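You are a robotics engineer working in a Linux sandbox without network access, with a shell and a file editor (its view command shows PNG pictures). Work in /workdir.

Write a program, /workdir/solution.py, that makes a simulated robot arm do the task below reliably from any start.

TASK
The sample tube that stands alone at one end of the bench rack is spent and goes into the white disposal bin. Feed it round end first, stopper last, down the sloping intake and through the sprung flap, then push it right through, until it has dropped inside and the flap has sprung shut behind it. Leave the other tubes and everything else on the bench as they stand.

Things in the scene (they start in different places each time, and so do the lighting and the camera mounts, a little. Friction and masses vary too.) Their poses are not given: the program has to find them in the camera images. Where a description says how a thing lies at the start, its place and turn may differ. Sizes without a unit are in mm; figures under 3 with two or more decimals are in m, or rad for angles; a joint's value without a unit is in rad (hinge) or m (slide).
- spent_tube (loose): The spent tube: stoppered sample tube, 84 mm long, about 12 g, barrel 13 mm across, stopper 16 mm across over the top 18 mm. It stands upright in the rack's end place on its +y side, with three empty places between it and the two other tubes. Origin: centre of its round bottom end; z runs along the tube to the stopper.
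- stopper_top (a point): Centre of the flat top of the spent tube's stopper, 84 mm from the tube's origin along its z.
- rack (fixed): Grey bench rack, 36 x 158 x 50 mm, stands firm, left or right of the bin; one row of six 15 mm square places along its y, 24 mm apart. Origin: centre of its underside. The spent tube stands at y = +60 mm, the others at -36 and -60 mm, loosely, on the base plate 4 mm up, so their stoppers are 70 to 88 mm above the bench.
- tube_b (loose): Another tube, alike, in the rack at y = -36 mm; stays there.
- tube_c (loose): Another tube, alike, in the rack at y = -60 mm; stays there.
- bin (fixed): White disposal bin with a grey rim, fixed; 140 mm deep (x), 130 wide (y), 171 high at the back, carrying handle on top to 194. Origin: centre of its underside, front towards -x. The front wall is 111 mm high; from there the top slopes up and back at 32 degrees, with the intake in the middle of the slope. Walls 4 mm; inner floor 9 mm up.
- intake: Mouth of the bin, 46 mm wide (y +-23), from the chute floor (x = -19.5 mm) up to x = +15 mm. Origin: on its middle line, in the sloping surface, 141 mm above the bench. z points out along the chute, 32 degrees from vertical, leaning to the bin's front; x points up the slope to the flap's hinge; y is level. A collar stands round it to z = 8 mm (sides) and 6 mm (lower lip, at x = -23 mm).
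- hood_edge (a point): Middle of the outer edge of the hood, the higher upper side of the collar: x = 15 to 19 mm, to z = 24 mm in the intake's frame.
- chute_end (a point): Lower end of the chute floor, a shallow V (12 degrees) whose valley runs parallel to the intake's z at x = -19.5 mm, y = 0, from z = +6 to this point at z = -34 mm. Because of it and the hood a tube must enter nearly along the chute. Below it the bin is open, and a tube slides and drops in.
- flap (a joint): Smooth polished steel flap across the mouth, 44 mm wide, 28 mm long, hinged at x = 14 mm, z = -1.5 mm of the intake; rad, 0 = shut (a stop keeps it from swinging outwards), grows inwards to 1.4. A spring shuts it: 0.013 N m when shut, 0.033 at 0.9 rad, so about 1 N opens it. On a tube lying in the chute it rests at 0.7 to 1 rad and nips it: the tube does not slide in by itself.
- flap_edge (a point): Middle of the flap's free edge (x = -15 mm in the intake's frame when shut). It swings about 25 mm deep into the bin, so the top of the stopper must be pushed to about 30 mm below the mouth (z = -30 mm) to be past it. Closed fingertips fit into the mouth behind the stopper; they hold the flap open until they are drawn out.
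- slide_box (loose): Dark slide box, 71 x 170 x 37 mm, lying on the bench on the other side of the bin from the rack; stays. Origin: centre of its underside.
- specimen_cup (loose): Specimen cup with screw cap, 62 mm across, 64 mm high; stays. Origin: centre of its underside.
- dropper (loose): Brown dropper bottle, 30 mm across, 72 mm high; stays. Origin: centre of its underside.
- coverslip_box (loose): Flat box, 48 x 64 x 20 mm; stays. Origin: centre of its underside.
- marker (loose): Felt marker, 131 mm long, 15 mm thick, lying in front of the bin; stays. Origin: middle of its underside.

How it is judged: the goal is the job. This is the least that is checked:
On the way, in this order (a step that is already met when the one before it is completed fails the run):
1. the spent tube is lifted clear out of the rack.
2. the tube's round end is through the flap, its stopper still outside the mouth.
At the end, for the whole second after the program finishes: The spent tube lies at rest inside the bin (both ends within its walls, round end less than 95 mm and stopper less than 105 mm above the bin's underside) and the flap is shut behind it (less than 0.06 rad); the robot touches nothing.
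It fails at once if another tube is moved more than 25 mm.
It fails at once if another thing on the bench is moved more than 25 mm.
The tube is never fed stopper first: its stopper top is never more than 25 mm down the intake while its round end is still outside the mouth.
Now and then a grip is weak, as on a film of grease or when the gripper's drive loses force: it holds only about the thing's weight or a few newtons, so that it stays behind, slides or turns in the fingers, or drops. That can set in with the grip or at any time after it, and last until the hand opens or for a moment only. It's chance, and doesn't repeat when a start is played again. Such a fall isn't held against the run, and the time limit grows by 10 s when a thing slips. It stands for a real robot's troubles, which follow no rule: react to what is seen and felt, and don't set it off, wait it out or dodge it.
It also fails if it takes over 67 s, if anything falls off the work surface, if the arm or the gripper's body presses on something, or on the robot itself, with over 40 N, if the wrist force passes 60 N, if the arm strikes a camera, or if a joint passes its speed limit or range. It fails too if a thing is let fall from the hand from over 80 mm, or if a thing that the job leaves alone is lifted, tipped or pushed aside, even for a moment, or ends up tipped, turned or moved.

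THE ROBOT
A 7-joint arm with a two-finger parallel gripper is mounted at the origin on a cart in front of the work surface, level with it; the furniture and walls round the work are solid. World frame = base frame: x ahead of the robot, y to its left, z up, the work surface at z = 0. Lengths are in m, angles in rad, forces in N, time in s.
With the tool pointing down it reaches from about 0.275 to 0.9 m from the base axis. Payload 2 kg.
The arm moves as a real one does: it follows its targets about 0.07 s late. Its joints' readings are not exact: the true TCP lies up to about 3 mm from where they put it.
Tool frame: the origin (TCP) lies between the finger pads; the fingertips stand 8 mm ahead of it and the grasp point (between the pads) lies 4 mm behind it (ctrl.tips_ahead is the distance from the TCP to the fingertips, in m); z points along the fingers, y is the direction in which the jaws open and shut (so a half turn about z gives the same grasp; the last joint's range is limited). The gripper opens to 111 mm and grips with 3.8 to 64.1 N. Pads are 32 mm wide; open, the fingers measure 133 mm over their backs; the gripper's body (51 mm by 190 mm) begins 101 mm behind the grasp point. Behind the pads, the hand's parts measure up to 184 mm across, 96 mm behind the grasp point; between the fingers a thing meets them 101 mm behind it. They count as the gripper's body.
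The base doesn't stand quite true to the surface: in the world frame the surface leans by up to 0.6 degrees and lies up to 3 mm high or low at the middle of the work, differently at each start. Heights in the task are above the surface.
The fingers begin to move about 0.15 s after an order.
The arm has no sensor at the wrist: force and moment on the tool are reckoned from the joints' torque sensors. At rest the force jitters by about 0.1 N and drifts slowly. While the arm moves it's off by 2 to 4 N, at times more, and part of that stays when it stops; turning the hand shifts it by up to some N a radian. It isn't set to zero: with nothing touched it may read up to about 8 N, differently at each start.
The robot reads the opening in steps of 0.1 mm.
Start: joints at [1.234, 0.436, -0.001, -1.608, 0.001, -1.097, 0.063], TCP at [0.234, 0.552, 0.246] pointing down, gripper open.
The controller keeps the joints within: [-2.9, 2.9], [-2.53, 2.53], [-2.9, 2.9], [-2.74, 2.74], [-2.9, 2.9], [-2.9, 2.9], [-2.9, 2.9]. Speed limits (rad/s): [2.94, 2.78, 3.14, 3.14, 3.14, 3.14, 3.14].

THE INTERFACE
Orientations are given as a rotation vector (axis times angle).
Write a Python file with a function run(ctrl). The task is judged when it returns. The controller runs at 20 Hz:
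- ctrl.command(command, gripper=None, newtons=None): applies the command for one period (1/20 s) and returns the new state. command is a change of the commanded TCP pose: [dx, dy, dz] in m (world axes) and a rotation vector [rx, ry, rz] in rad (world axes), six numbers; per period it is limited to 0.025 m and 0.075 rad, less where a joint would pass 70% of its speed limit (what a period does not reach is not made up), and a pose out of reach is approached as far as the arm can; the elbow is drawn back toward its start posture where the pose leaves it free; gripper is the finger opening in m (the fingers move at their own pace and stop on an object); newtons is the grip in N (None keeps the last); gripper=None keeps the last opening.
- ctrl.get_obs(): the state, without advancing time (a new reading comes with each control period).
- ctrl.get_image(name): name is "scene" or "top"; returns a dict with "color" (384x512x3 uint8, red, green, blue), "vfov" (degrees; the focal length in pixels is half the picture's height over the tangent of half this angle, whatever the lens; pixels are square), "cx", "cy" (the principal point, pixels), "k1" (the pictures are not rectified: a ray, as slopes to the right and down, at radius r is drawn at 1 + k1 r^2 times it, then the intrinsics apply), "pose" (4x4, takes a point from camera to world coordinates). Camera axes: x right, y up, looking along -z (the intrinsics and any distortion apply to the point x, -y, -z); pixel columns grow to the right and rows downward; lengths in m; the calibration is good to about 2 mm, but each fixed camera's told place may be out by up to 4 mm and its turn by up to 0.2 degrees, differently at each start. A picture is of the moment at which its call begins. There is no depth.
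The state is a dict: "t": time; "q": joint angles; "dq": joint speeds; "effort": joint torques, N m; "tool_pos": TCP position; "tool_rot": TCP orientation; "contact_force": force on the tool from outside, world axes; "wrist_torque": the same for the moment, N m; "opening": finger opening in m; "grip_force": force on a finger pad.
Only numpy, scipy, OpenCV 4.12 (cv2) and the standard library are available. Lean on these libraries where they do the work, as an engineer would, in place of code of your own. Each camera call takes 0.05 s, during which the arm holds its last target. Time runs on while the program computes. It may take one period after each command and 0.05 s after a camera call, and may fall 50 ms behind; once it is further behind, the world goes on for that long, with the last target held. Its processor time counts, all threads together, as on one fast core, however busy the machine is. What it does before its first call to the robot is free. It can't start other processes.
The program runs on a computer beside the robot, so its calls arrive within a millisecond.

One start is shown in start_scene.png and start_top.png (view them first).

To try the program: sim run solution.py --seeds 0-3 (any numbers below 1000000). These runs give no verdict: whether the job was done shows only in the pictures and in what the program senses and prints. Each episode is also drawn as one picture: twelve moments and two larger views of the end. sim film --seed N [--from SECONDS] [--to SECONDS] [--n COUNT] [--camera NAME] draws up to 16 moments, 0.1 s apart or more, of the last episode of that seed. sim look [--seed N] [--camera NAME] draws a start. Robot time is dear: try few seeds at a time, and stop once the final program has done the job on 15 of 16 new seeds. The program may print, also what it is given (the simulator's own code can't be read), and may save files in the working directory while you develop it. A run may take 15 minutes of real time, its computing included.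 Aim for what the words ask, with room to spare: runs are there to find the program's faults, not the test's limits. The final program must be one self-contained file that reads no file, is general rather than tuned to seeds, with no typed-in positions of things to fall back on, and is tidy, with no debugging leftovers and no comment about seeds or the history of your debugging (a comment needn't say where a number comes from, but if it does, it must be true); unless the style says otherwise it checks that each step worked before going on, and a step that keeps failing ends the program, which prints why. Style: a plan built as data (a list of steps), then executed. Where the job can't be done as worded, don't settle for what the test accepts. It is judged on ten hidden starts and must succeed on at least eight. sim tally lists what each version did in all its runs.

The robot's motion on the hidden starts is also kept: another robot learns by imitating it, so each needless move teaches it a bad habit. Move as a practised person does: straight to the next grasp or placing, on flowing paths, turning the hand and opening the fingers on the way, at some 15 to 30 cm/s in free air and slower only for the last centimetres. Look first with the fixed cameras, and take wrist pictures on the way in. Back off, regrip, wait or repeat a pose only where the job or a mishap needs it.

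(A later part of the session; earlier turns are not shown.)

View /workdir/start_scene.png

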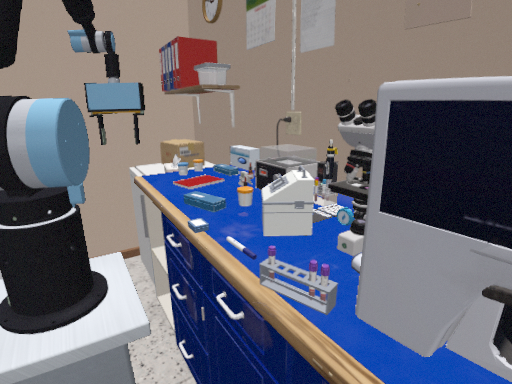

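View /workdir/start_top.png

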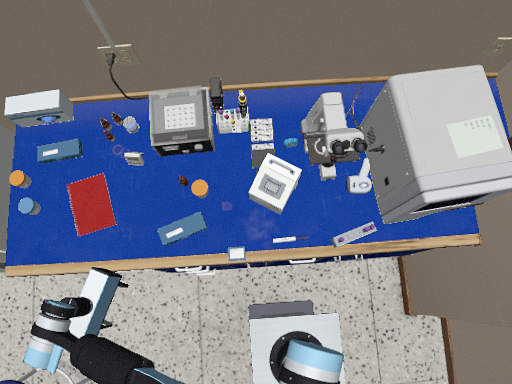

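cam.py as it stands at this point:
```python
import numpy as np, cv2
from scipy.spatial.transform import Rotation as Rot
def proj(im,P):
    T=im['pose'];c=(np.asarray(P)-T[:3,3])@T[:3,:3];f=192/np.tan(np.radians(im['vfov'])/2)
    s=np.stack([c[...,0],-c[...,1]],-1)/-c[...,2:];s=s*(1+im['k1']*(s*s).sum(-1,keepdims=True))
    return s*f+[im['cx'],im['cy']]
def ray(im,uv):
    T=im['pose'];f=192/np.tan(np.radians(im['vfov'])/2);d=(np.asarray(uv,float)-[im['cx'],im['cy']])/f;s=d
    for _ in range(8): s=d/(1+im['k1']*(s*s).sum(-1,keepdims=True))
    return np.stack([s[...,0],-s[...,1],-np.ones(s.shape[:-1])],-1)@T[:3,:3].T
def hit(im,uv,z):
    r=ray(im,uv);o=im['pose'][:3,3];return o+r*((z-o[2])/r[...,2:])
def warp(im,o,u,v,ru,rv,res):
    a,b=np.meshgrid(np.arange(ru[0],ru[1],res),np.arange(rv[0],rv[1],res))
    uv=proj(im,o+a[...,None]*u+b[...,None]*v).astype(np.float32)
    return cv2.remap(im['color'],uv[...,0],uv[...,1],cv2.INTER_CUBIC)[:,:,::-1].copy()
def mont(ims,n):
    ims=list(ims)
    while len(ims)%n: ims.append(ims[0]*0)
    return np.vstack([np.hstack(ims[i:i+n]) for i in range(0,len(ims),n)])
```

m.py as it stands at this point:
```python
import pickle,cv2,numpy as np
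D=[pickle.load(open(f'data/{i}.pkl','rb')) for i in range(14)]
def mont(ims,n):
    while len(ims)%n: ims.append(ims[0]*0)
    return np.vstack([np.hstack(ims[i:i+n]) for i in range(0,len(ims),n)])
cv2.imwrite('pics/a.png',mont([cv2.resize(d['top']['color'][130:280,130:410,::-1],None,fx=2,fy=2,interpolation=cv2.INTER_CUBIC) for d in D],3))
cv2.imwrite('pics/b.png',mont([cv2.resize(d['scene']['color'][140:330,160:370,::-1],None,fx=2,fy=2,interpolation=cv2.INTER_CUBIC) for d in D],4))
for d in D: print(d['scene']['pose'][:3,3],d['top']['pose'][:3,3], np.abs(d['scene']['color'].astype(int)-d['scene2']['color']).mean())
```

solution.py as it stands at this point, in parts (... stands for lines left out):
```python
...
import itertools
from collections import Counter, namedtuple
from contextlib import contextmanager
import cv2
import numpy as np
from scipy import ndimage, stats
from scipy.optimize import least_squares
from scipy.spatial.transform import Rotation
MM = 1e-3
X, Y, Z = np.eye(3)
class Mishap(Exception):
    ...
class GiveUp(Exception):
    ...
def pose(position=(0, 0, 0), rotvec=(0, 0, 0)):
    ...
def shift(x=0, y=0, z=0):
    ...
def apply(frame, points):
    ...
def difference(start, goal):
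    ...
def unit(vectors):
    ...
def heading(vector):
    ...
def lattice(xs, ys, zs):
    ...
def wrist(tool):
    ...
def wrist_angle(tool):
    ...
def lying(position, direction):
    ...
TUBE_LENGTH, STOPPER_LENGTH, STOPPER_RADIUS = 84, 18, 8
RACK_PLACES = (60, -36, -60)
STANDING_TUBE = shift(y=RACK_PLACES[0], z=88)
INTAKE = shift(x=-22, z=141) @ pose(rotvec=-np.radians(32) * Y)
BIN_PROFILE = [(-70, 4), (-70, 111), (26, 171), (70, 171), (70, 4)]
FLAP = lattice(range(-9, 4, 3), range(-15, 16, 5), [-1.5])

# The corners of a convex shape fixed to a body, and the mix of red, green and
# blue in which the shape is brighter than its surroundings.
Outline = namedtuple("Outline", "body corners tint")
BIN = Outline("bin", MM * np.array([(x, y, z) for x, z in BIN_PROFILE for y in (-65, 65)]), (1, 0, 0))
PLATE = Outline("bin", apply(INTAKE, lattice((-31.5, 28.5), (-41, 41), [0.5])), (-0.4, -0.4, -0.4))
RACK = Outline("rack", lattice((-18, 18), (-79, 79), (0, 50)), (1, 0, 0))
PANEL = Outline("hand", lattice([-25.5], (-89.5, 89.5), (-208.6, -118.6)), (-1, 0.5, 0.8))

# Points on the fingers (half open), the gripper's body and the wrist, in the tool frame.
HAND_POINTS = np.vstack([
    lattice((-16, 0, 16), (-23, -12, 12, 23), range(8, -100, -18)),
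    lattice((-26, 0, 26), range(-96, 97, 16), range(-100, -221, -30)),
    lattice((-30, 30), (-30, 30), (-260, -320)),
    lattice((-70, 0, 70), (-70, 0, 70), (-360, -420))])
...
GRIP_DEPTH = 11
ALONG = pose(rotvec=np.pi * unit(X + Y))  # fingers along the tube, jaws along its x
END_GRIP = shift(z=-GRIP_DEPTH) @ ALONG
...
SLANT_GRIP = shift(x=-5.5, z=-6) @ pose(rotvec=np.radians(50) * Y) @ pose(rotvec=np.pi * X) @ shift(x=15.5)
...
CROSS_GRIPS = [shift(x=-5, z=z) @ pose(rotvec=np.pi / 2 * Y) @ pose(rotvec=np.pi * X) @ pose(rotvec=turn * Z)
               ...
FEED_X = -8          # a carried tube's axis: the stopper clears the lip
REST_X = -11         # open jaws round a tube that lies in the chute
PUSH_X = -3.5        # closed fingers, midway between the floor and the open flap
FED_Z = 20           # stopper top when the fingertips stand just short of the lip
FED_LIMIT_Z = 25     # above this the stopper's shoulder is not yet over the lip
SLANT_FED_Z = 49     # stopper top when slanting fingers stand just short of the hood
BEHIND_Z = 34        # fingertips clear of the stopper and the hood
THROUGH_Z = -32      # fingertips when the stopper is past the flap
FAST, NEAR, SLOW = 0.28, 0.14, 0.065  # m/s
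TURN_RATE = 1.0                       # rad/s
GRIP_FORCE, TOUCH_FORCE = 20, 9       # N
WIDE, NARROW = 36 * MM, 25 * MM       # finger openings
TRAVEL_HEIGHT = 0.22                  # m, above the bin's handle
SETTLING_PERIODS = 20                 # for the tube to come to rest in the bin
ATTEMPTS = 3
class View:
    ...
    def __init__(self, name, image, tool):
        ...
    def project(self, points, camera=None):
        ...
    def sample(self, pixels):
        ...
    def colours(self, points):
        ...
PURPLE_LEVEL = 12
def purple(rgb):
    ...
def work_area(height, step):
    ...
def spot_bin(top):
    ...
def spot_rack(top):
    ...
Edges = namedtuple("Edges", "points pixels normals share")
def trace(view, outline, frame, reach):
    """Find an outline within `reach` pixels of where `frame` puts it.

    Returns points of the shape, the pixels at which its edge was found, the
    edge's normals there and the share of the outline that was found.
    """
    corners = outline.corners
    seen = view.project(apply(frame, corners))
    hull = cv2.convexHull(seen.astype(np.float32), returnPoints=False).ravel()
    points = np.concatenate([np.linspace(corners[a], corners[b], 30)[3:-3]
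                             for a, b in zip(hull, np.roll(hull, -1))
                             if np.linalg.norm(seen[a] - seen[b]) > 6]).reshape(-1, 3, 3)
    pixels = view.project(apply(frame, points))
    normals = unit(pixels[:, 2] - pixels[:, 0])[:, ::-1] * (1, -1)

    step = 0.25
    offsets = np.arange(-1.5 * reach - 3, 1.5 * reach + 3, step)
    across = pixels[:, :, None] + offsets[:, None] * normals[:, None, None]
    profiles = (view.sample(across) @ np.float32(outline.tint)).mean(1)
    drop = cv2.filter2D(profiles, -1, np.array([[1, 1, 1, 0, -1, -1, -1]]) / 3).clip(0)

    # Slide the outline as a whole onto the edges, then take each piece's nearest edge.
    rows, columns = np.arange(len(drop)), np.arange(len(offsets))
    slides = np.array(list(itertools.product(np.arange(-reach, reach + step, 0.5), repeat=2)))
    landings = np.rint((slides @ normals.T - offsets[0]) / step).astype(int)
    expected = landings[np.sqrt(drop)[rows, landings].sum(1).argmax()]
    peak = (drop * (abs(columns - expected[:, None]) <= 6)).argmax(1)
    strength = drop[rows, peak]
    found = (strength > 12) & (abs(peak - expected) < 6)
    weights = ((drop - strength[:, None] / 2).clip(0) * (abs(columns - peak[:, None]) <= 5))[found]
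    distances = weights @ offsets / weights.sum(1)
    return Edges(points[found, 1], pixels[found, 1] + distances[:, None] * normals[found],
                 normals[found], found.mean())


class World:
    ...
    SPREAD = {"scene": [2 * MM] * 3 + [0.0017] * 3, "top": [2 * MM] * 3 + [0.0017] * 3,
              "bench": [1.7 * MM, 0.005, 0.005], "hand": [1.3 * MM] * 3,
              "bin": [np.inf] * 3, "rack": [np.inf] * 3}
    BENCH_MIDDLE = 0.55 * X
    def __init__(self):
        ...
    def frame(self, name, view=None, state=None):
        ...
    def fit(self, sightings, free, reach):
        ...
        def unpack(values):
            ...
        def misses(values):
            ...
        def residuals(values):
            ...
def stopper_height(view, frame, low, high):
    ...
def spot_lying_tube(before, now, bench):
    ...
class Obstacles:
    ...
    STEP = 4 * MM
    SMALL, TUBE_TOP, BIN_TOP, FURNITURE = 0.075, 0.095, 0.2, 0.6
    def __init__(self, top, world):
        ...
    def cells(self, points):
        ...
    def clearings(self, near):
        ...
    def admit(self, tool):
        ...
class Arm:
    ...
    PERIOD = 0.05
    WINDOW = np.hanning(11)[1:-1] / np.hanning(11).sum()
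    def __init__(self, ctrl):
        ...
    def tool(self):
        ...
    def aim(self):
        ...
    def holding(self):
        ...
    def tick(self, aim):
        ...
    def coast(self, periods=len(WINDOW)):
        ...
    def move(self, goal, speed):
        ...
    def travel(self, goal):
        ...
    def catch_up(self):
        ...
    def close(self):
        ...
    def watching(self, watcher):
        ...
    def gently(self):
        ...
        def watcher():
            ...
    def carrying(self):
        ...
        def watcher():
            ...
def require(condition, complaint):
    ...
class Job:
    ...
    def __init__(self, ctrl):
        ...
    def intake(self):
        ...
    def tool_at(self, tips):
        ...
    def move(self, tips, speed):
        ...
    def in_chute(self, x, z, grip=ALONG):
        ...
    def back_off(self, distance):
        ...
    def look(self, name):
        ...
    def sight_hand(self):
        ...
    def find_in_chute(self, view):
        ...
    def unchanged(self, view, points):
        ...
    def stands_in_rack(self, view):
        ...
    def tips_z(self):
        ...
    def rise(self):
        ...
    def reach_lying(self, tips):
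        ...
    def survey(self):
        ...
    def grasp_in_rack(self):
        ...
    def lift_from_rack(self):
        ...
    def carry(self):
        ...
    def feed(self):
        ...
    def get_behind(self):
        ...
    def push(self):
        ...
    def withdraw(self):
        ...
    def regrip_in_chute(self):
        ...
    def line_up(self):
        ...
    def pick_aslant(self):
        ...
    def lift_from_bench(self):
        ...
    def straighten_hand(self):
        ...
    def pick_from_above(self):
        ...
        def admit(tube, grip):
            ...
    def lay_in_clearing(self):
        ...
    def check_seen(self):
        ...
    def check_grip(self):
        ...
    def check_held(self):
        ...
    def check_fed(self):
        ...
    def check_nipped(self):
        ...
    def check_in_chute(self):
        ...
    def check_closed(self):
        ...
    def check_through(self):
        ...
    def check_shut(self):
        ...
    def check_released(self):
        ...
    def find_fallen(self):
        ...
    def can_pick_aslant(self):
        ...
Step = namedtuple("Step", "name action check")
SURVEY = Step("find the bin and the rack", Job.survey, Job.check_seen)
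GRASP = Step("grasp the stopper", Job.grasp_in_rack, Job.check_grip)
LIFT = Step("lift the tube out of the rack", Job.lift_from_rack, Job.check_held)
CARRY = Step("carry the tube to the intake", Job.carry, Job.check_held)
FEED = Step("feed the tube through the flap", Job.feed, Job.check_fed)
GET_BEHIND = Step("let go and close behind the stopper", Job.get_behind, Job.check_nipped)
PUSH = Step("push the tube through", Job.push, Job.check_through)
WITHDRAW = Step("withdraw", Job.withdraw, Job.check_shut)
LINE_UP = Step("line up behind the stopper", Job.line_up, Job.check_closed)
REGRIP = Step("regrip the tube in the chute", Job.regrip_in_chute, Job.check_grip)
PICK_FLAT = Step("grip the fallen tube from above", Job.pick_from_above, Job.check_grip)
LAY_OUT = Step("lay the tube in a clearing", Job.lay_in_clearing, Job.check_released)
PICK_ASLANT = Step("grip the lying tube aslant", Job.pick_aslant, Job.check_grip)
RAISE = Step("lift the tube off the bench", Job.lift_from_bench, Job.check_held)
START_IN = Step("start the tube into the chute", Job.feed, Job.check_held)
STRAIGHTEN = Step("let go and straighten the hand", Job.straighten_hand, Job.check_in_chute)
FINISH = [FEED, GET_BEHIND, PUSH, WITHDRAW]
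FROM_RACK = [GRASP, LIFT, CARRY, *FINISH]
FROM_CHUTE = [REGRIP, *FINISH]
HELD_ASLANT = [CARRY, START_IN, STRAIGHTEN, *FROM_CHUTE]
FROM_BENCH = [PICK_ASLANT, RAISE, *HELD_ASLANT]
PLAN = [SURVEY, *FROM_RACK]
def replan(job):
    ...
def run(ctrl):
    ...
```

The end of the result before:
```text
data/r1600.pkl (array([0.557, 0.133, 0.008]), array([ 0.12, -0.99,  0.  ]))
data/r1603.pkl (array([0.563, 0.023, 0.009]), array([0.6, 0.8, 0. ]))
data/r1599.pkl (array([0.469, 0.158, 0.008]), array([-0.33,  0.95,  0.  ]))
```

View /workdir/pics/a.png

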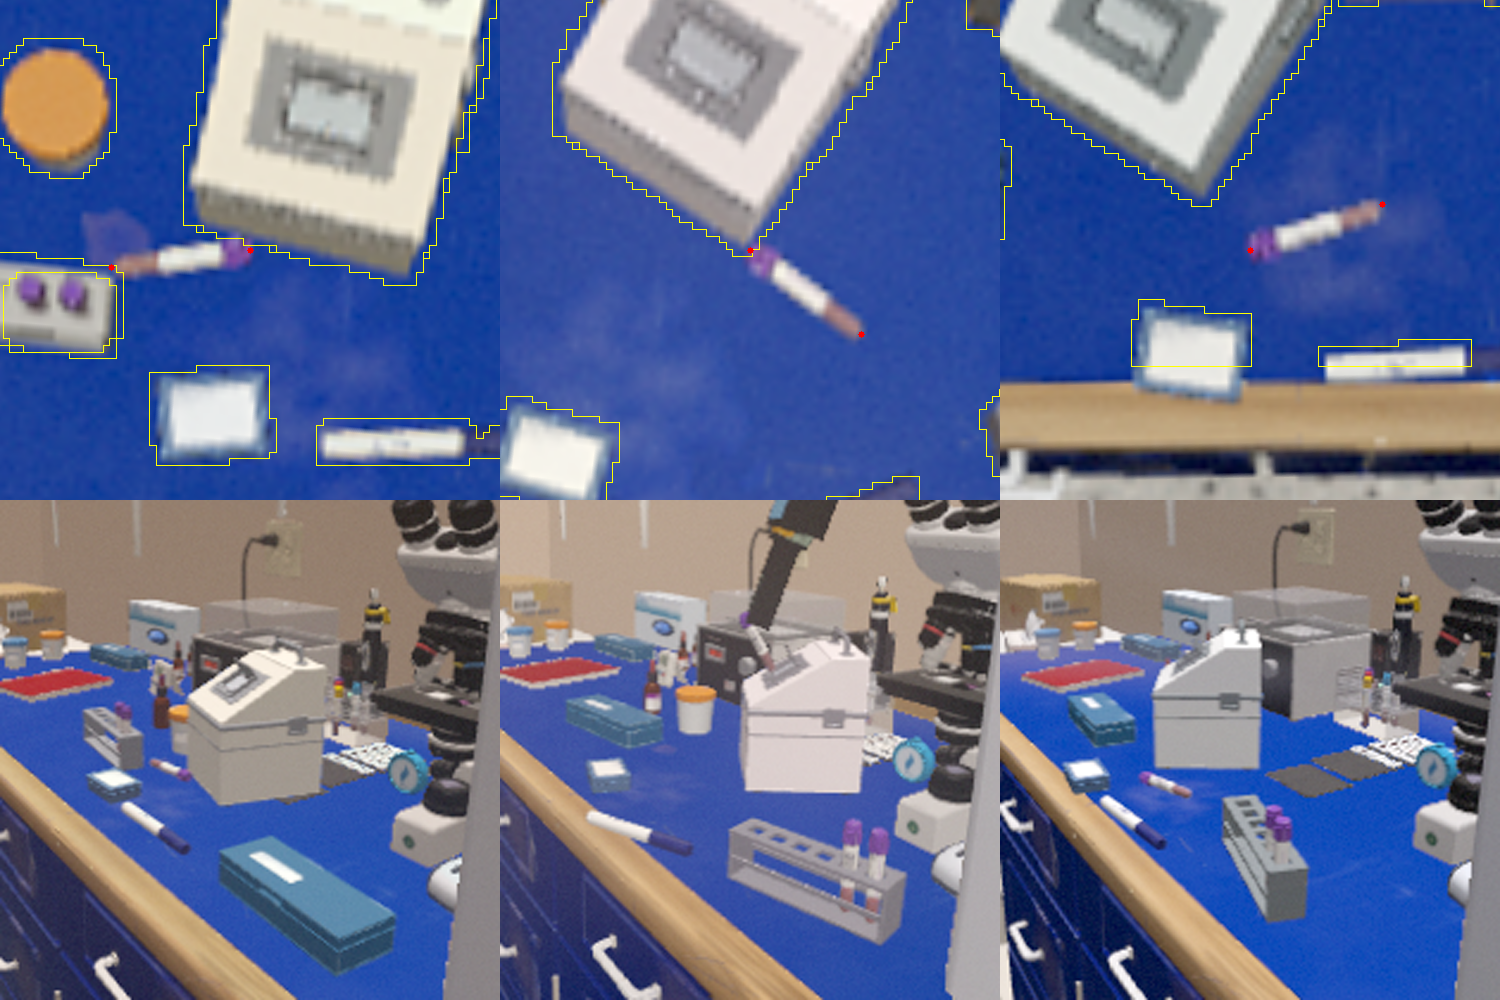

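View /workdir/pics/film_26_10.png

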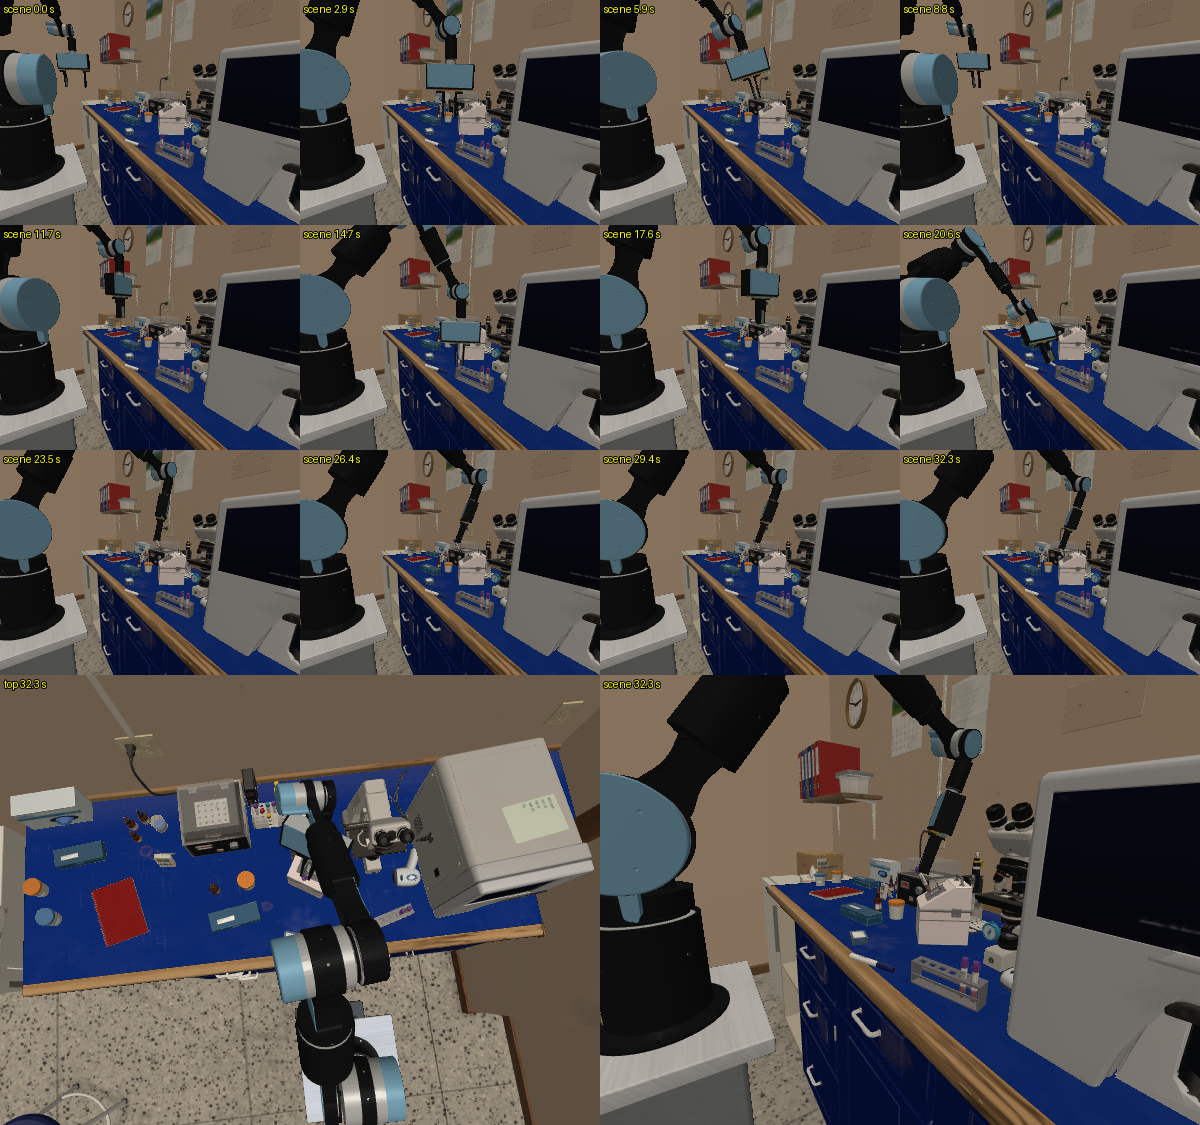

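```bash
cd /workdir; cat > show3.py <<'E'
import sys,pickle
from solution import *
import cam
np.set_printoptions(precision=1,suppress=True,linewidth=200)
out=[]
for f,ts in [(a.split(':')[0],[float(x) for x in a.split(':')[1].split(',')]) for a in sys.argv[1:]]:
    log,ims,st=pickle.load(open(f,'rb'));W=World();W.state=st;I=W.frame('bin')@INTAKE
    for t in ts:
        n,o,im=min((i for i in ims if i[0]=='scene'),key=lambda i:abs(i[1]['t']-t));v=View(n,im,pose(o['tool_pos'],o['tool_rot']));v.camera=W.frame(n,v)
        a,b=np.meshgrid(np.arange(-60,60,.3),np.arange(160,-20,-.3));p=v.colours(apply(I,MM*np.dstack([a,0*a,b])))[...,::-1].astype(np.uint8).copy()
        px=lambda q:(int((q[0]+60)/.3),int((160-q[2])/.3))
        H=np.linalg.inv(I)@W.frame('hand',v)
        for q in apply(H,lattice((-15.5,15.5),[0],(8,-30)))*1e3: cv2.circle(p,px(q),2,(0,255,0),-1)
        for q in apply(H@shift(z=8)@np.linalg.inv(SLANT_GRIP),lattice([0],[0],(0,-18,-84)))*1e3: cv2.circle(p,px(q),2,(0,0,255),-1)
        for q in [(-19.5,0,6),(15,0,24),(15,0,0),(-19.5,0,0)]: cv2.circle(p,px(q),2,(0,255,255),-1)
        cv2.putText(p,'%.1f %.1f'%(o['t'],o['opening']*1e3),(3,15),0,.5,(0,255,255),1);out.append(p)
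cv2.imwrite('pics/a.png',cam.mont(out,min(4,len(out))))
E
python3 show3.py data/r1603.pkl:24,25.1,27,28
python3 - <<'E'
import pickle
from solution import *
import cam
np.set_printoptions(precision=1,suppress=True,linewidth=200)
log,ims,st=pickle.load(open('data/r1603.pkl','rb'))
for c,g,o in log:
    if 13.8<o['t']<15.2 or 18.2<o['t']<21.4 or 24.2<o['t']<25: print('%.2f'%o['t'],o['tool_pos']*1e3,o['contact_force'],g,'%.1f'%(o['opening']*1e3))
out=[]
for f in ('data/r1557.pkl','data/r1434.pkl'):
  log,ims,st=pickle.load(open(f,'rb'));W=World();W.state=st
  for n,o,im in [i for i in ims if i[0]=='scene'][-7:-3]:
    v=View(n,im,pose(o['tool_pos'],o['tool_rot']));v.camera=W.frame(n,v);W.fit([(v,PANEL)],['hand'],3);e=trace(v,PANEL,W.frame('hand',v),3);print(o['t'],W.state['hand']*1e3,e.share)
    c=v.project(apply(W.frame('hand',v),-.15*Z)).round().astype(int)-50
    p=cv2.resize(np.pad(v.rgb,((50,50),(50,50),(0,0)))[c[1]+50:c[1]+150,c[0]+50:c[0]+150,::-1].astype(np.uint8),None,fx=4,fy=4,interpolation=cv2.INTER_NEAREST)
    for q in e.pixels: cv2.circle(p,tuple(((q-c+.5)*4).astype(int)),1,(0,0,255),-1)
    out.append(p)
cv2.imwrite('pics/b.png',cam.mont(out,4))
E
```

View /workdir/pics/a.png

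View /workdir/pics/b.png

```text
13.84 [522.4 -35.  126.5] [5.7 3.1 3.9] 0.025 25.0
13.89 [522.4 -35.1 112.7] [6.1 4.6 3.6] 0.025 25.0
13.94 [522.4 -35.1  99. ] [5.8 3.8 4. ] 0.025 25.0
13.99 [522.3 -35.1  85.7] [5.3 3.6 3.7] 0.025 25.0
14.04 [522.  -35.2  73.4] [5.6 4.2 3.2] 0.025 25.0
14.09 [521.5 -35.2  62.7] [5.5 4.8 2.4] 0.025 25.0
14.14 [521.1 -35.3  54. ] [5.6 4.2 2.5] 0.025 25.0
14.19 [520.9 -35.4  47.6] [5.2 4.6 2.2] 0.025 25.0
14.24 [521.1 -35.3  43.3] [5.1 4.4 2.6] 0.025 25.0
14.29 [521.7 -35.3  40.4] [4.3 5.1 2.9] 0.025 25.0
14.34 [522.5 -35.3  38.3] [4.7 5.5 3.4] 0.025 25.0
14.39 [523.1 -35.2  36.1] [4.6 5.  3.4] 0.025 25.0
14.44 [523.4 -35.1  33.7] [4.4 4.9 3.3] 0.025 25.0
14.49 [523.3 -35.   31.1] [4.6 4.3 3.2] 0.025 25.0
14.54 [523.1 -35.   28.5] [4.8 4.2 3.3] 0.025 25.0
14.59 [522.8 -35.1  26.1] [5.  4.3 3. ] 0.025 25.0
14.64 [522.6 -35.2  24.1] [4.8 4.9 3. ] 0.025 25.0
14.69 [522.5 -35.3  22.4] [4.7 5.1 3.2] 0.025 25.0
14.74 [522.5 -35.4  20.8] [4.5 5.1 3.3] 0.025 25.0
14.79 [522.5 -35.4  19.4] [4.6 5.4 3. ] 0.025 25.0
14.84 [522.6 -35.4  17.9] [4.9 5.1 3. ] 0.025 25.0
14.89 [522.6 -35.4  16.5] [5.  4.6 2.9] 0.025 25.0
14.94 [522.5 -35.5  15.2] [4.6 4.9 3. ] 0.025 25.0
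14.99 [522.4 -35.5  14.1] [4.8 5.1 2.7] 0.025 25.0
15.04 [522.3 -35.5  13.3] [4.9 4.8 2.4] 0.025 25.0
15.09 [522.2 -35.5  12.8] [5.3 5.1 2.9] 0.025 25.0
15.14 [522.1 -35.6  12.4] [5.1 4.8 2.6] 0.025 25.0
15.19 [522.  -35.6  12.1] [5.1 5.  2.5] 0.025 25.0
18.24 [504.5 -52.3 112.9] [5.6 5.7 2.5] 0 12.3
18.29 [504.5 -52.3  99.2] [5.4 6.3 3.5] 0 12.3
18.34 [504.3 -52.2  85.9] [5.3 5.9 3.6] 0 12.3
18.39 [503.9 -52.2  73.6] [5.7 5.9 3.3] 0 12.3
18.44 [503.4 -52.2  62.8] [5.  6.3 2.5] 0 12.3
18.49 [502.9 -52.2  54. ] [5.1 5.6 1.7] 0 12.3
18.54 [502.6 -52.2  47.6] [5.  4.5 1.4] 0 12.3
18.59 [502.9 -52.2  43.3] [4.2 5.1 1.8] 0 12.3
18.64 [503.6 -52.1  40.6] [4.2 5.4 2.4] 0 12.3
18.69 [504.6 -52.1  38.7] [4.3 5.1 3.3] 0 12.3
18.74 [505.5 -52.1  36.9] [4.7 5.  3. ] 0 12.3
18.79 [505.9 -52.1  34.7] [4.4 4.8 3.5] 0 12.3
18.84 [506.  -52.1  32.3] [4.2 5.1 3.4] 0 12.3
18.89 [505.8 -52.1  29.8] [3.8 5.5 3.4] 0 12.3
18.94 [505.5 -52.1  27.4] [3.7 5.4 3.1] 0 12.3
18.99 [505.3 -52.1  25.4] [4.1 5.4 3.3] 0 12.3
19.04 [505.2 -52.1  23.6] [4.1 5.3 3.6] 0 12.3
19.09 [505.2 -52.1  22.1] [4.5 5.4 3.6] 0 12.3
19.14 [505.3 -52.   20.6] [4.5 5.5 3.4] 0 12.3
19.19 [505.3 -52.   19.2] [4.3 5.5 3.5] 0 12.3
19.24 [505.3 -52.   17.7] [4.4 5.7 3.8] 0 12.3
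19.29 [505.2 -51.9  16.4] [4.5 6.  4. ] 0 12.3
19.34 [505.1 -51.9  15.3] [4.4 6.1 4. ] 0 12.3
19.39 [505.  -51.9  14.5] [4.6 5.7 3.6] 0 12.3
19.44 [505.  -51.8  14. ] [4.5 5.8 3.7] 0.025 12.3
19.49 [505.  -51.8  13.8] [4.6 5.7 3.7] 0.025 12.3
19.54 [504.9 -52.   13.8] [4.5 5.6 3.9] 0.025 12.3
19.59 [504.9 -52.2  13.9] [4.6 5.7 3.8] 0.025 18.3
19.64 [504.8 -52.3  13.9] [4.5 5.7 3.7] 0.025 22.7
19.69 [504.7 -52.3  14. ] [4.7 5.6 3.8] 0.025 24.2
19.74 [504.7 -52.3  14. ] [4.5 5.6 3.7] 0.025 24.8
19.79 [504.7 -52.3  14.1] [4.2 5.5 3.6] 0.025 24.9
19.84 [505.1 -52.3  14.3] [4.  5.3 3.7] 0.025 25.0
19.89 [505.7 -52.7  14.8] [4.4 4.9 3.3] 0.025 25.0
19.94 [505.9 -52.9  15.3] [4.5 4.4 3.3] 0.025 25.0
19.99 [505.6 -52.3  16.1] [4.6 3.8 3.1] 0.025 25.0
20.04 [505.1 -50.4  17.1] [4.6 3.6 3.1] 0.025 25.0
20.09 [504.5 -46.9  18.3] [5.4 4.5 3. ] 0.025 25.0
20.14 [502.4 -43.   19.7] [-3.9 -7.2  6.2] 0.025 25.0
20.19 [501.6 -37.3  20.8] [6.3 1.7 4.6] 0.025 25.0
20.24 [501.2 -30.4  21.3] [5.4 4.4 4.2] 0.025 25.0
20.29 [499.7 -24.4  21.6] [5.7 6.4 2.9] 0.025 25.0
20.34 [499.4 -18.6  21.9] [5.  6.4 2.8] 0.025 25.0
20.39 [499.1 -13.3  22.2] [5.4 5.1 3.4] 0.025 25.0
20.44 [498.3  -8.7  22.6] [4.7 5.2 3.9] 0.025 25.0
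20.49 [497.5  -4.5  23.1] [6.2 4.7 4.3] 0.025 25.0
20.54 [496.6  -0.4  23.3] [5.5 5.3 4.4] 0.025 25.0
20.59 [495.9   3.4  23. ] [5.1 5.1 3.7] 0.025 25.0
20.64 [495.2   6.7  22.1] [4.4 5.1 3.3] 0.025 25.0
20.69 [494.6   8.9  20.8] [4.8 5.4 3.5] 0.025 25.0
20.74 [494.2  10.1  19.6] [4.5 5.2 3. ] 0.025 25.0
20.79 [494.    9.7  19.1] [4.7 5.  2.5] 0.025 25.0
20.84 [494.4   8.4  19.7] [4.9 4.7 2.9] 0.025 25.0
20.89 [495.1   7.   20.6] [5.2 4.2 3. ] 0 25.0
20.94 [495.7   5.8  21.5] [5.2 4.1 3. ] 0 25.0
20.99 [495.9   5.   22.1] [5.3 4.2 3.2] 0 25.0
21.04 [495.9   4.6  22.3] [5.2 4.2 3.2] 0 18.7
21.09 [495.8   4.6  22.3] [5.3 4.8 5.2] 0 14.0
21.14 [495.8   4.8  22.2] [6.2 4.7 7.6] 0 13.9
21.19 [495.7   4.8  22.2] [6.1 4.  8.2] 0 13.9
21.24 [495.3   4.9  22.2] [5.8 3.5 5.4] 0 13.9
21.29 [494.8   5.2  22.6] [5.4 4.  2.2] 0 13.9
21.34 [494.3   5.4  24.1] [5.2 4.5 1.4] 0 13.9
21.39 [493.8   5.3  27.6] [5.2 4.3 1.1] 0 13.9
24.24 [596.1  85.2 243.3] [3.8 7.6 3.8] 0 13.9
24.29 [597.3  83.7 239.9] [3.8 7.  4.1] 0 13.9
24.34 [599.6  82.  235.3] [3.3 7.2 4.5] 0 13.9
24.39 [602.4  80.2 229.9] [3.4 7.3 4.6] 0 13.9
24.44 [605.   78.3 224.1] [4.1 7.7 4.3] 0 13.9
24.49 [607.4  76.5 218.6] [4.  7.4 3.6] 0 13.9
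24.54 [609.5  74.8 213.8] [3.7 7.3 3.3] 0 13.9
24.59 [611.6  73.3 209.6] [3.6 7.  3.4] 0 13.9
24.64 [613.2  72.2 206.3] [-3.1 12.6 23.8] 0 13.9
24.69 [612.1  72.9 204.8] [-3.6 13.4 22.9] 0 13.9
24.74 [612.1  73.3 204.9] [2.  8.9 7.8] 0 13.9
24.79 [613.1  72.9 206. ] [3.5 7.5 4.4] 0 13.9
24.84 [613.6  72.9 207.3] [3.7 7.7 4.2] 0 13.9
24.89 [613.6  73.  208.2] [3.4 7.5 3.9] 0 13.9
24.94 [613.4  73.1 208.6] [3.4 7.4 3.9] 0 13.9
24.99 [613.2  73.1 208.7] [3.5 7.4 3.8] 0 13.9
3.8667 [-0.2  0.1  0.1] 0.96875
4.4667 [-0.2  0.1  0.2] 0.96875
7.6167 [-0.7  0.3  0.2] 1.0
9.0667 [-1.3  1.   1.2] 1.0
0.05 [-0.1  0.  -0.5] 0.96875
2.9917 [-1.6  0.9  0.8] 1.0
6.0417 [-1.4  0.5 -0. ] 1.0
7.5417 [-1.5  0.8  0.5] 1.0
```

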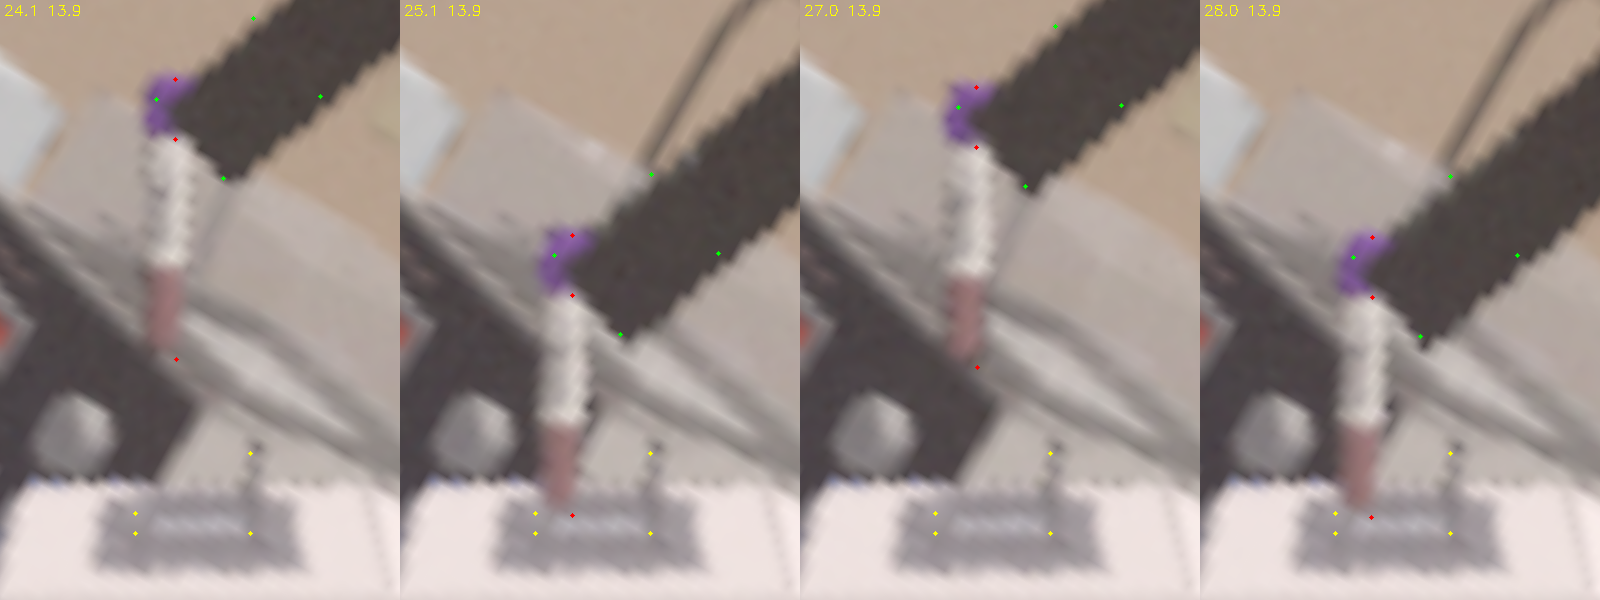

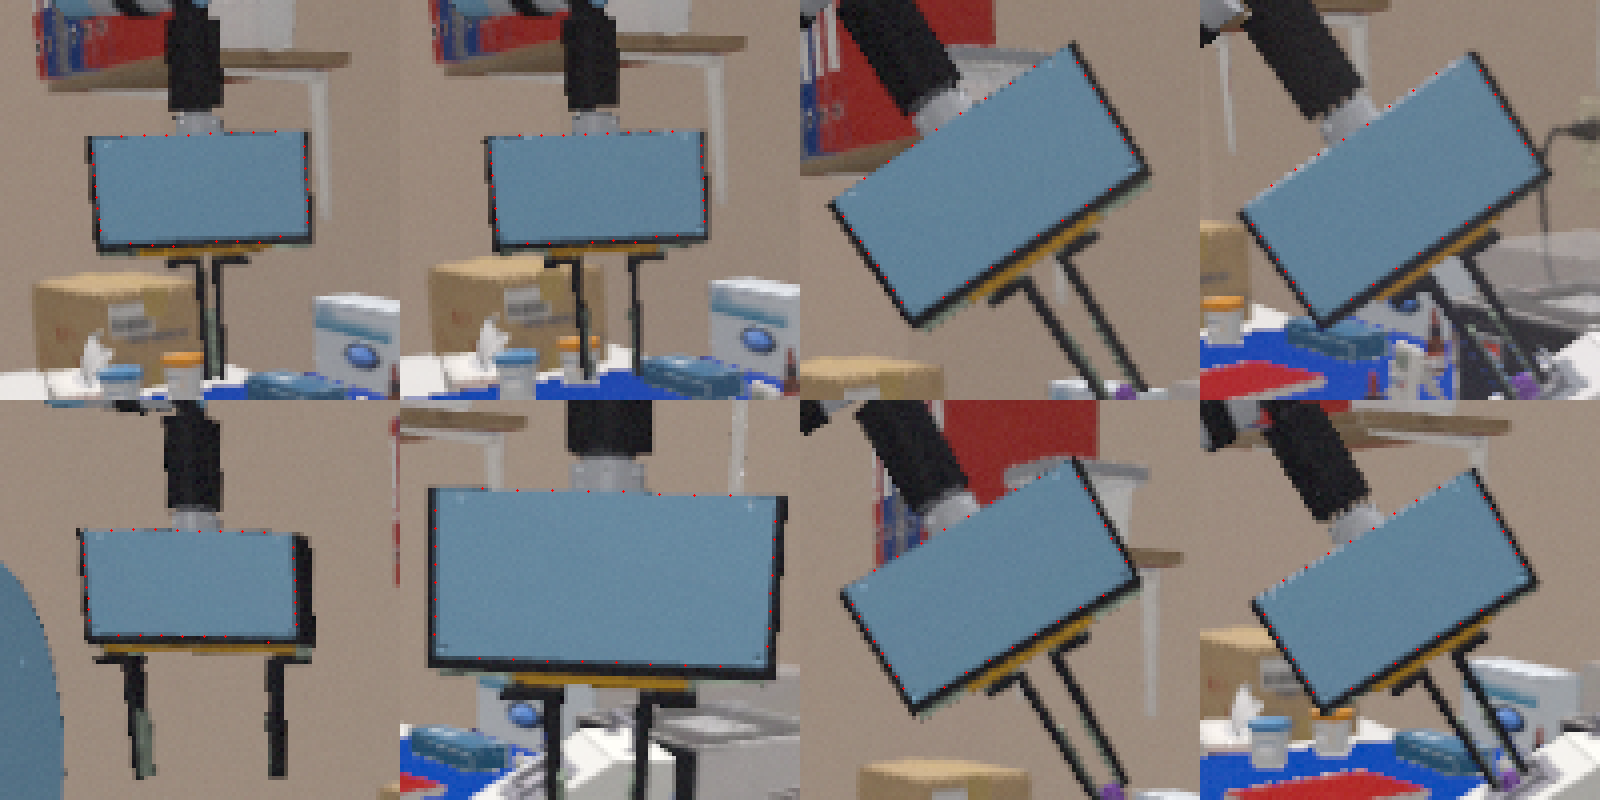

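```bash
cd /workdir; python3 - <<'E'
exec(open('ed.py').read())
rep('''# The corners of a convex shape fixed to a body, and the mix of red, green and
# blue in which the shape is brighter than its surroundings.
Outline = namedtuple("Outline", "body corners tint")''','''# The corners of a convex shape fixed to a body, the mix of red, green and blue in which it is
# brighter than its surroundings, and the two corners of a side that has no dependable edge.
Outline = namedtuple("Outline", "body corners tint ignored", defaults=[None])''')
rep("(-208.6, -118.6)), (-1, 0.5, 0.8))","(-208.6, -118.6)), (-0.5, 0.5, 1), {0, 2})")
rep("if np.linalg.norm(seen[a] - seen[b]) > 6]).reshape(-1, 3, 3)","if np.linalg.norm(seen[a] - seen[b]) > 6 and {a, b} != outline.ignored])\n    points = points.reshape(-1, 3, 3)")
save()
E
cat > t6.py <<'E'
import pickle,glob
from solution import *
np.set_printoptions(precision=2,suppress=True,linewidth=200)
log,ims,st=pickle.load(open('data/r1603.pkl','rb'))
for c,g,o in log[::2]:
    if 19.7<o['t']<24.4: print('%.2f'%o['t'],o['q'],o['dq'],'%.2f'%wrist_angle(pose(o['tool_pos'],o['tool_rot'])))
np.set_printoptions(precision=1)
for name,P in [('4 chroma',PANEL._replace(tint=(-1,.5,.8),ignored=None)),('3 blue',PANEL),('3 chroma',PANEL._replace(tint=(-1,.5,.8))),('3 lum',PANEL._replace(tint=(0,.5,.5)))]:
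  print(name);A=[]
  for f in 'r1277 r1278 r1434 r1435 r1436 r1437 r1557 r1576'.split():
    log,ims,st=pickle.load(open(f'data/{f}.pkl','rb'));W=World();W.state=st;I=W.frame('bin')@INTAKE;H=[];dep=[];R=[]
    for n,o,im in ims[2:]:
        if n!='scene':continue
        v=View(n,im,pose(o['tool_pos'],o['tool_rot']));v.camera=W.frame(n,v);W.fit([(v,P)],['hand'],3)
        (H if v.tool[2,2]>-.9 else R).append(v.tool[:3,:3].T@W.state['hand']*1e3)
        if .012<o['opening']<.016 and o['tool_pos'][2]>.19:
            h=stopper_height(v,W.frame('hand',v)@shift(z=8)@np.linalg.inv(END_GRIP),-30,15)
            if h is not None: dep.append(h)
    print('  ',f,'rack',np.mean(R,0),'bin',np.mean(H,0),np.std(H,0),'depth err',np.array(dep));A.append(np.std(H,0))
  print(np.mean(A,0).round(2).tolist())
E
python3 t6.py
```

```text
19.79 [ 0.01  0.64 -0.05 -2.02  0.06 -0.49  1.32] [ 0.05  0.   -0.04 -0.    0.    0.02  0.06] 1.30
19.89 [ 0.03  0.64 -0.06 -2.02  0.05 -0.48  1.34] [ 0.38  0.03 -0.29 -0.03 -0.16  0.13  0.37] 1.31
19.99 [ 0.1   0.65 -0.11 -2.02  0.02 -0.46  1.4 ] [ 1.04  0.13 -0.75 -0.08 -0.35  0.26  0.85] 1.35
20.09 [ 0.23  0.67 -0.21 -2.03 -0.02 -0.43  1.5 ] [ 1.64  0.34 -1.13 -0.05 -0.44  0.25  1.17] 1.43
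20.19 [ 0.41  0.71 -0.33 -2.03 -0.06 -0.42  1.62] [ 1.79  0.56 -1.14  0.02 -0.36  0.18  1.19] 1.52
20.29 [ 0.58  0.78 -0.44 -2.03 -0.09 -0.41  1.73] [ 1.59  0.71 -0.99  0.1  -0.24  0.01  1.  ] 1.61
20.39 [ 0.72  0.85 -0.52 -2.01 -0.11 -0.42  1.83] [ 1.32  0.78 -0.79  0.16 -0.16 -0.19  0.99] 1.70
20.49 [ 0.84  0.93 -0.59 -2.   -0.12 -0.45  1.93] [ 1.07  0.79 -0.6   0.2  -0.12 -0.32  0.86] 1.78
20.59 [ 0.93  1.01 -0.64 -1.98 -0.13 -0.48  2.  ] [ 0.72  0.65 -0.34  0.19 -0.11 -0.31  0.62] 1.85
20.69 [ 0.98  1.06 -0.66 -1.96 -0.14 -0.5   2.05] [ 0.3   0.33 -0.1   0.1  -0.09 -0.15  0.34] 1.89
20.79 [ 0.99  1.07 -0.67 -1.96 -0.15 -0.51  2.07] [-0.03  0.01  0.01  0.   -0.09 -0.03  0.15] 1.91
20.89 [ 0.98  1.07 -0.66 -1.96 -0.16 -0.51  2.08] [-0.11 -0.09  0.04 -0.01 -0.09  0.    0.08] 1.91
20.99 [ 0.97  1.06 -0.66 -1.96 -0.17 -0.51  2.09] [-0.06 -0.06  0.04 -0.02 -0.08 -0.01  0.07] 1.91
21.09 [ 0.97  1.06 -0.66 -1.96 -0.18 -0.51  2.1 ] [-0.01 -0.01  0.04 -0.01 -0.09 -0.01  0.07] 1.91
21.19 [ 0.97  1.05 -0.65 -1.96 -0.19 -0.51  2.1 ] [-0.   -0.01  0.03 -0.01 -0.08 -0.01  0.06] 1.91
21.29 [ 0.97  1.05 -0.65 -1.96 -0.19 -0.52  2.11] [ 0.   -0.06  0.03 -0.02 -0.07 -0.04  0.04] 1.91
21.39 [ 0.97  1.04 -0.65 -1.96 -0.2  -0.53  2.11] [ 0.01 -0.19 -0.   -0.02 -0.11 -0.18  0.  ] 1.91
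21.49 [ 0.97  1.01 -0.65 -1.97 -0.21 -0.55  2.11] [ 0.04 -0.38 -0.08 -0.01 -0.14 -0.31 -0.08] 1.91
21.59 [ 0.98  0.97 -0.66 -1.97 -0.23 -0.59  2.1 ] [ 0.07 -0.51 -0.12  0.01 -0.16 -0.44 -0.13] 1.91
21.69 [ 0.99  0.91 -0.68 -1.96 -0.25 -0.64  2.08] [ 0.08 -0.55 -0.13  0.06 -0.17 -0.5  -0.15] 1.91
21.79 [ 1.    0.86 -0.69 -1.95 -0.26 -0.69  2.07] [ 0.08 -0.54 -0.12  0.1  -0.17 -0.53 -0.15] 1.91
21.89 [ 1.    0.81 -0.7  -1.94 -0.28 -0.74  2.05] [ 0.08 -0.51 -0.1   0.14 -0.17 -0.56 -0.15] 1.91
21.99 [ 1.01  0.76 -0.71 -1.93 -0.3  -0.8   2.04] [ 0.08 -0.49 -0.09  0.17 -0.17 -0.58 -0.15] 1.91
22.09 [ 1.02  0.71 -0.72 -1.91 -0.31 -0.86  2.02] [ 0.08 -0.47 -0.08  0.21 -0.16 -0.59 -0.16] 1.91
22.19 [ 1.03  0.66 -0.72 -1.89 -0.33 -0.92  2.01] [ 0.07 -0.46 -0.06  0.24 -0.16 -0.6  -0.17] 1.91
22.29 [ 1.03  0.62 -0.73 -1.86 -0.34 -0.98  1.99] [ 0.01 -0.44  0.    0.25 -0.11 -0.52 -0.27] 1.90
22.39 [ 1.03  0.57 -0.72 -1.84 -0.35 -1.02  1.95] [-0.18 -0.44  0.2   0.23  0.   -0.31 -0.54] 1.88
22.49 [ 0.99  0.53 -0.69 -1.82 -0.34 -1.04  1.88] [-0.49 -0.42  0.46  0.18  0.19 -0.07 -0.86] 1.82
22.59 [ 0.93  0.49 -0.63 -1.8  -0.32 -1.04  1.78] [-0.72 -0.35  0.59  0.18  0.34 -0.   -1.07] 1.72
22.69 [ 0.85  0.46 -0.57 -1.78 -0.28 -1.04  1.67] [-0.81 -0.26  0.6   0.22  0.44 -0.04 -1.17] 1.62
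22.79 [ 0.77  0.44 -0.51 -1.75 -0.23 -1.05  1.55] [-0.83 -0.17  0.6   0.27  0.51 -0.1  -1.22] 1.51
22.89 [ 0.69  0.43 -0.45 -1.72 -0.17 -1.06  1.43] [-0.85 -0.08  0.6   0.31  0.56 -0.18 -1.25] 1.40
22.99 [ 0.6   0.42 -0.39 -1.69 -0.12 -1.08  1.31] [-0.85 -0.    0.59  0.34  0.59 -0.26 -1.24] 1.29
23.09 [ 0.52  0.42 -0.34 -1.66 -0.06 -1.11  1.19] [-0.83  0.06  0.57  0.38  0.58 -0.35 -1.2 ] 1.18
23.19 [ 0.44  0.43 -0.28 -1.62 -0.   -1.15  1.07] [-0.79  0.14  0.55  0.41  0.55 -0.42 -1.13] 1.08
23.29 [ 0.36  0.45 -0.23 -1.57  0.05 -1.2   0.97] [-0.75  0.22  0.53  0.45  0.5  -0.49 -1.05] 0.98
23.39 [ 0.29  0.48 -0.17 -1.53  0.1  -1.25  0.87] [-0.69  0.27  0.52  0.48  0.44 -0.55 -0.96] 0.88
23.49 [ 0.22  0.51 -0.12 -1.48  0.14 -1.31  0.78] [-0.63  0.33  0.51  0.51  0.37 -0.59 -0.85] 0.79
23.59 [ 0.16  0.54 -0.07 -1.43  0.17 -1.37  0.7 ] [-0.53  0.34  0.46  0.48  0.27 -0.55 -0.66] 0.70
23.69 [ 0.12  0.57 -0.03 -1.39  0.19 -1.41  0.65] [-0.33  0.25  0.31  0.31  0.13 -0.35 -0.37] 0.64
23.79 [ 0.1   0.59 -0.01 -1.37  0.2  -1.44  0.63] [-0.12  0.09  0.14  0.09  0.03 -0.12 -0.11] 0.62
23.89 [ 0.09  0.59 -0.   -1.36  0.2  -1.44  0.62] [-0.   -0.02  0.05 -0.    0.   -0.01  0.  ] 0.61
23.99 [ 0.09  0.59  0.   -1.36  0.2  -1.44  0.62] [-0.   -0.03  0.06 -0.01 -0.03  0.    0.02] 0.61
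24.09 [ 0.09  0.59  0.01 -1.36  0.19 -1.44  0.62] [-0.05  0.01  0.07 -0.   -0.04  0.05  0.  ] 0.61
24.24 [ 0.08  0.6   0.02 -1.36  0.19 -1.43  0.62] [-0.06  0.08  0.03 -0.   -0.02  0.04 -0.02] 0.60
24.34 [ 0.07  0.61  0.02 -1.36  0.19 -1.42  0.62] [-0.1   0.16  0.07  0.03 -0.05  0.13 -0.05] 0.60
4 chroma
   r1277 rack [-0.2 -1.5  0.3] bin [-0.2 -0.4  0.3] [0.1 0.2 0.1] depth err [-1.3 -2. ]
   r1278 rack [ 0.1 -0.2  0.2] bin [-0.  -0.6 -0.5] [0.1 0.1 0.4] depth err [-2. -1.]
   r1434 rack [-0.2 -1.8 -0.8] bin [ 0.  -1.  -0.8] [0.1 0.2 0.3] depth err [-5.7]
   r1435 rack [-0.5 -2.8  0.8] bin [-0.2 -1.1 -0.3] [0.1 0.2 0.1] depth err [-1.7]
   r1436 rack [-0.4 -1.2  1.4] bin [ 0.1 -0.9  0.2] [0.1 0.2 0.1] depth err [-1.6]
   r1437 rack [-0.2 -2.1  0.4] bin [-0.3 -1.2  0.1] [0.  0.1 0.1] depth err [1.6]
   r1557 rack [ 0.1 -0.2  0.1] bin [-0.  -0.6 -1. ] [0.2 0.1 0.5] depth err [-1.1]
   r1576 rack [-0.1 -2.2  0.2] bin [-0.1 -0.8  0.1] [0.  0.1 0.1] depth err [-1.9]
[0.08, 0.16, 0.2]
3 blue
   r1277 rack [ 0.  -1.5  0.1] bin [-0.  -0.4  0.1] [0.  0.2 0.1] depth err [-1.4 -2.2]
   r1278 rack [-0.  -0.4  0.4] bin [-0.  -0.7 -0.5] [0.  0.1 0.2] depth err [-1.8 -1.1]
   r1434 rack [-0.1 -1.8 -1. ] bin [-0.  -1.  -0.7] [0.  0.2 0.2] depth err [-5.6]
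   r1435 rack [-0.  -2.8  0.3] bin [-0.2 -0.8 -0.3] [0.  0.2 0.2] depth err [-1.6]
   r1436 rack [ 0.  -1.2  1. ] bin [ 0.3 -1.1 -0.1] [0.1 0.2 0.2] depth err [-1.7]
   r1437 rack [-0.  -2.1  0.1] bin [-0.2 -1.   0. ] [0.  0.1 0.1] depth err [1.5]
   r1557 rack [-0.  -0.3 -0.2] bin [-0.  -0.5 -0.9] [0.  0.1 0.2] depth err [-1.1]
   r1576 rack [-0.  -2.1  0.1] bin [-0.1 -0.8  0. ] [0.  0.1 0.1] depth err [-1.8]
[0.04, 0.14, 0.15]
3 chroma
   r1277 rack [ 0.  -1.5  0.2] bin [-0.1 -0.5 -0.1] [0.  0.2 0.1] depth err [-1.5 -2.4]
   r1278 rack [ 0.  -0.2  1.2] bin [-0.  -0.6 -0.6] [0.  0.1 0.2] depth err [-2.  -1.2]
   r1434 rack [-0.1 -1.8 -1. ] bin [-0.  -1.  -0.7] [0.  0.2 0.2] depth err [-5.6]
   r1435 rack [-0.  -2.8  0.3] bin [-0.2 -1.1 -0.3] [0.  0.3 0.2] depth err [-1.7]
   r1436 rack [ 0.  -1.3  1. ] bin [ 0.2 -0.9 -0. ] [0.1 0.1 0.2] depth err [-1.7]
   r1437 rack [-0.  -2.1  0.1] bin [-0.2 -1.2 -0.1] [0.  0.1 0.1] depth err [1.3]
   r1557 rack [ 0.  -0.2  0.3] bin [-0.  -0.5 -1. ] [0.1 0.1 0.3] depth err [-1.2]
   r1576 rack [-0.  -2.2  0.1] bin [-0.1 -0.8 -0.1] [0.  0.1 0.2] depth err [-1.9]
[0.04, 0.15, 0.17]
3 lum
   r1277 rack [ 0.  -1.4  0.1] bin [-0.  -0.4  0.1] [0.  0.1 0.1] depth err [-1.3 -2.1]
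   r1278 rack [-0.  -0.5  0.3] bin [-0.  -0.7 -0.5] [0.  0.1 0.2] depth err [-1.8 -1.1]
   r1434 rack [-0.1 -1.8 -1. ] bin [-0.  -1.  -0.7] [0.  0.2 0.2] depth err [-5.5]
   r1435 rack [-0.  -2.8  0.3] bin [-0.1 -0.8 -0.2] [0.  0.2 0.2] depth err [-1.6]
   r1436 rack [ 0.  -1.2  1. ] bin [ 0.3 -1.2 -0.1] [0.1 0.2 0.2] depth err [-1.7]
   r1437 rack [-0.  -2.1  0.1] bin [-0.2 -0.9  0.1] [0.  0.1 0.1] depth err [1.6]
   r1557 rack [-0.  -0.3 -0.3] bin [-0.  -0.5 -0.8] [0.  0.1 0.2] depth err [-1.1]
   r1576 rack [-0.  -2.1  0. ] bin [-0.  -0.8  0. ] [0.  0.2 0.1] depth err [-1.7]
[0.04, 0.14, 0.15]
```

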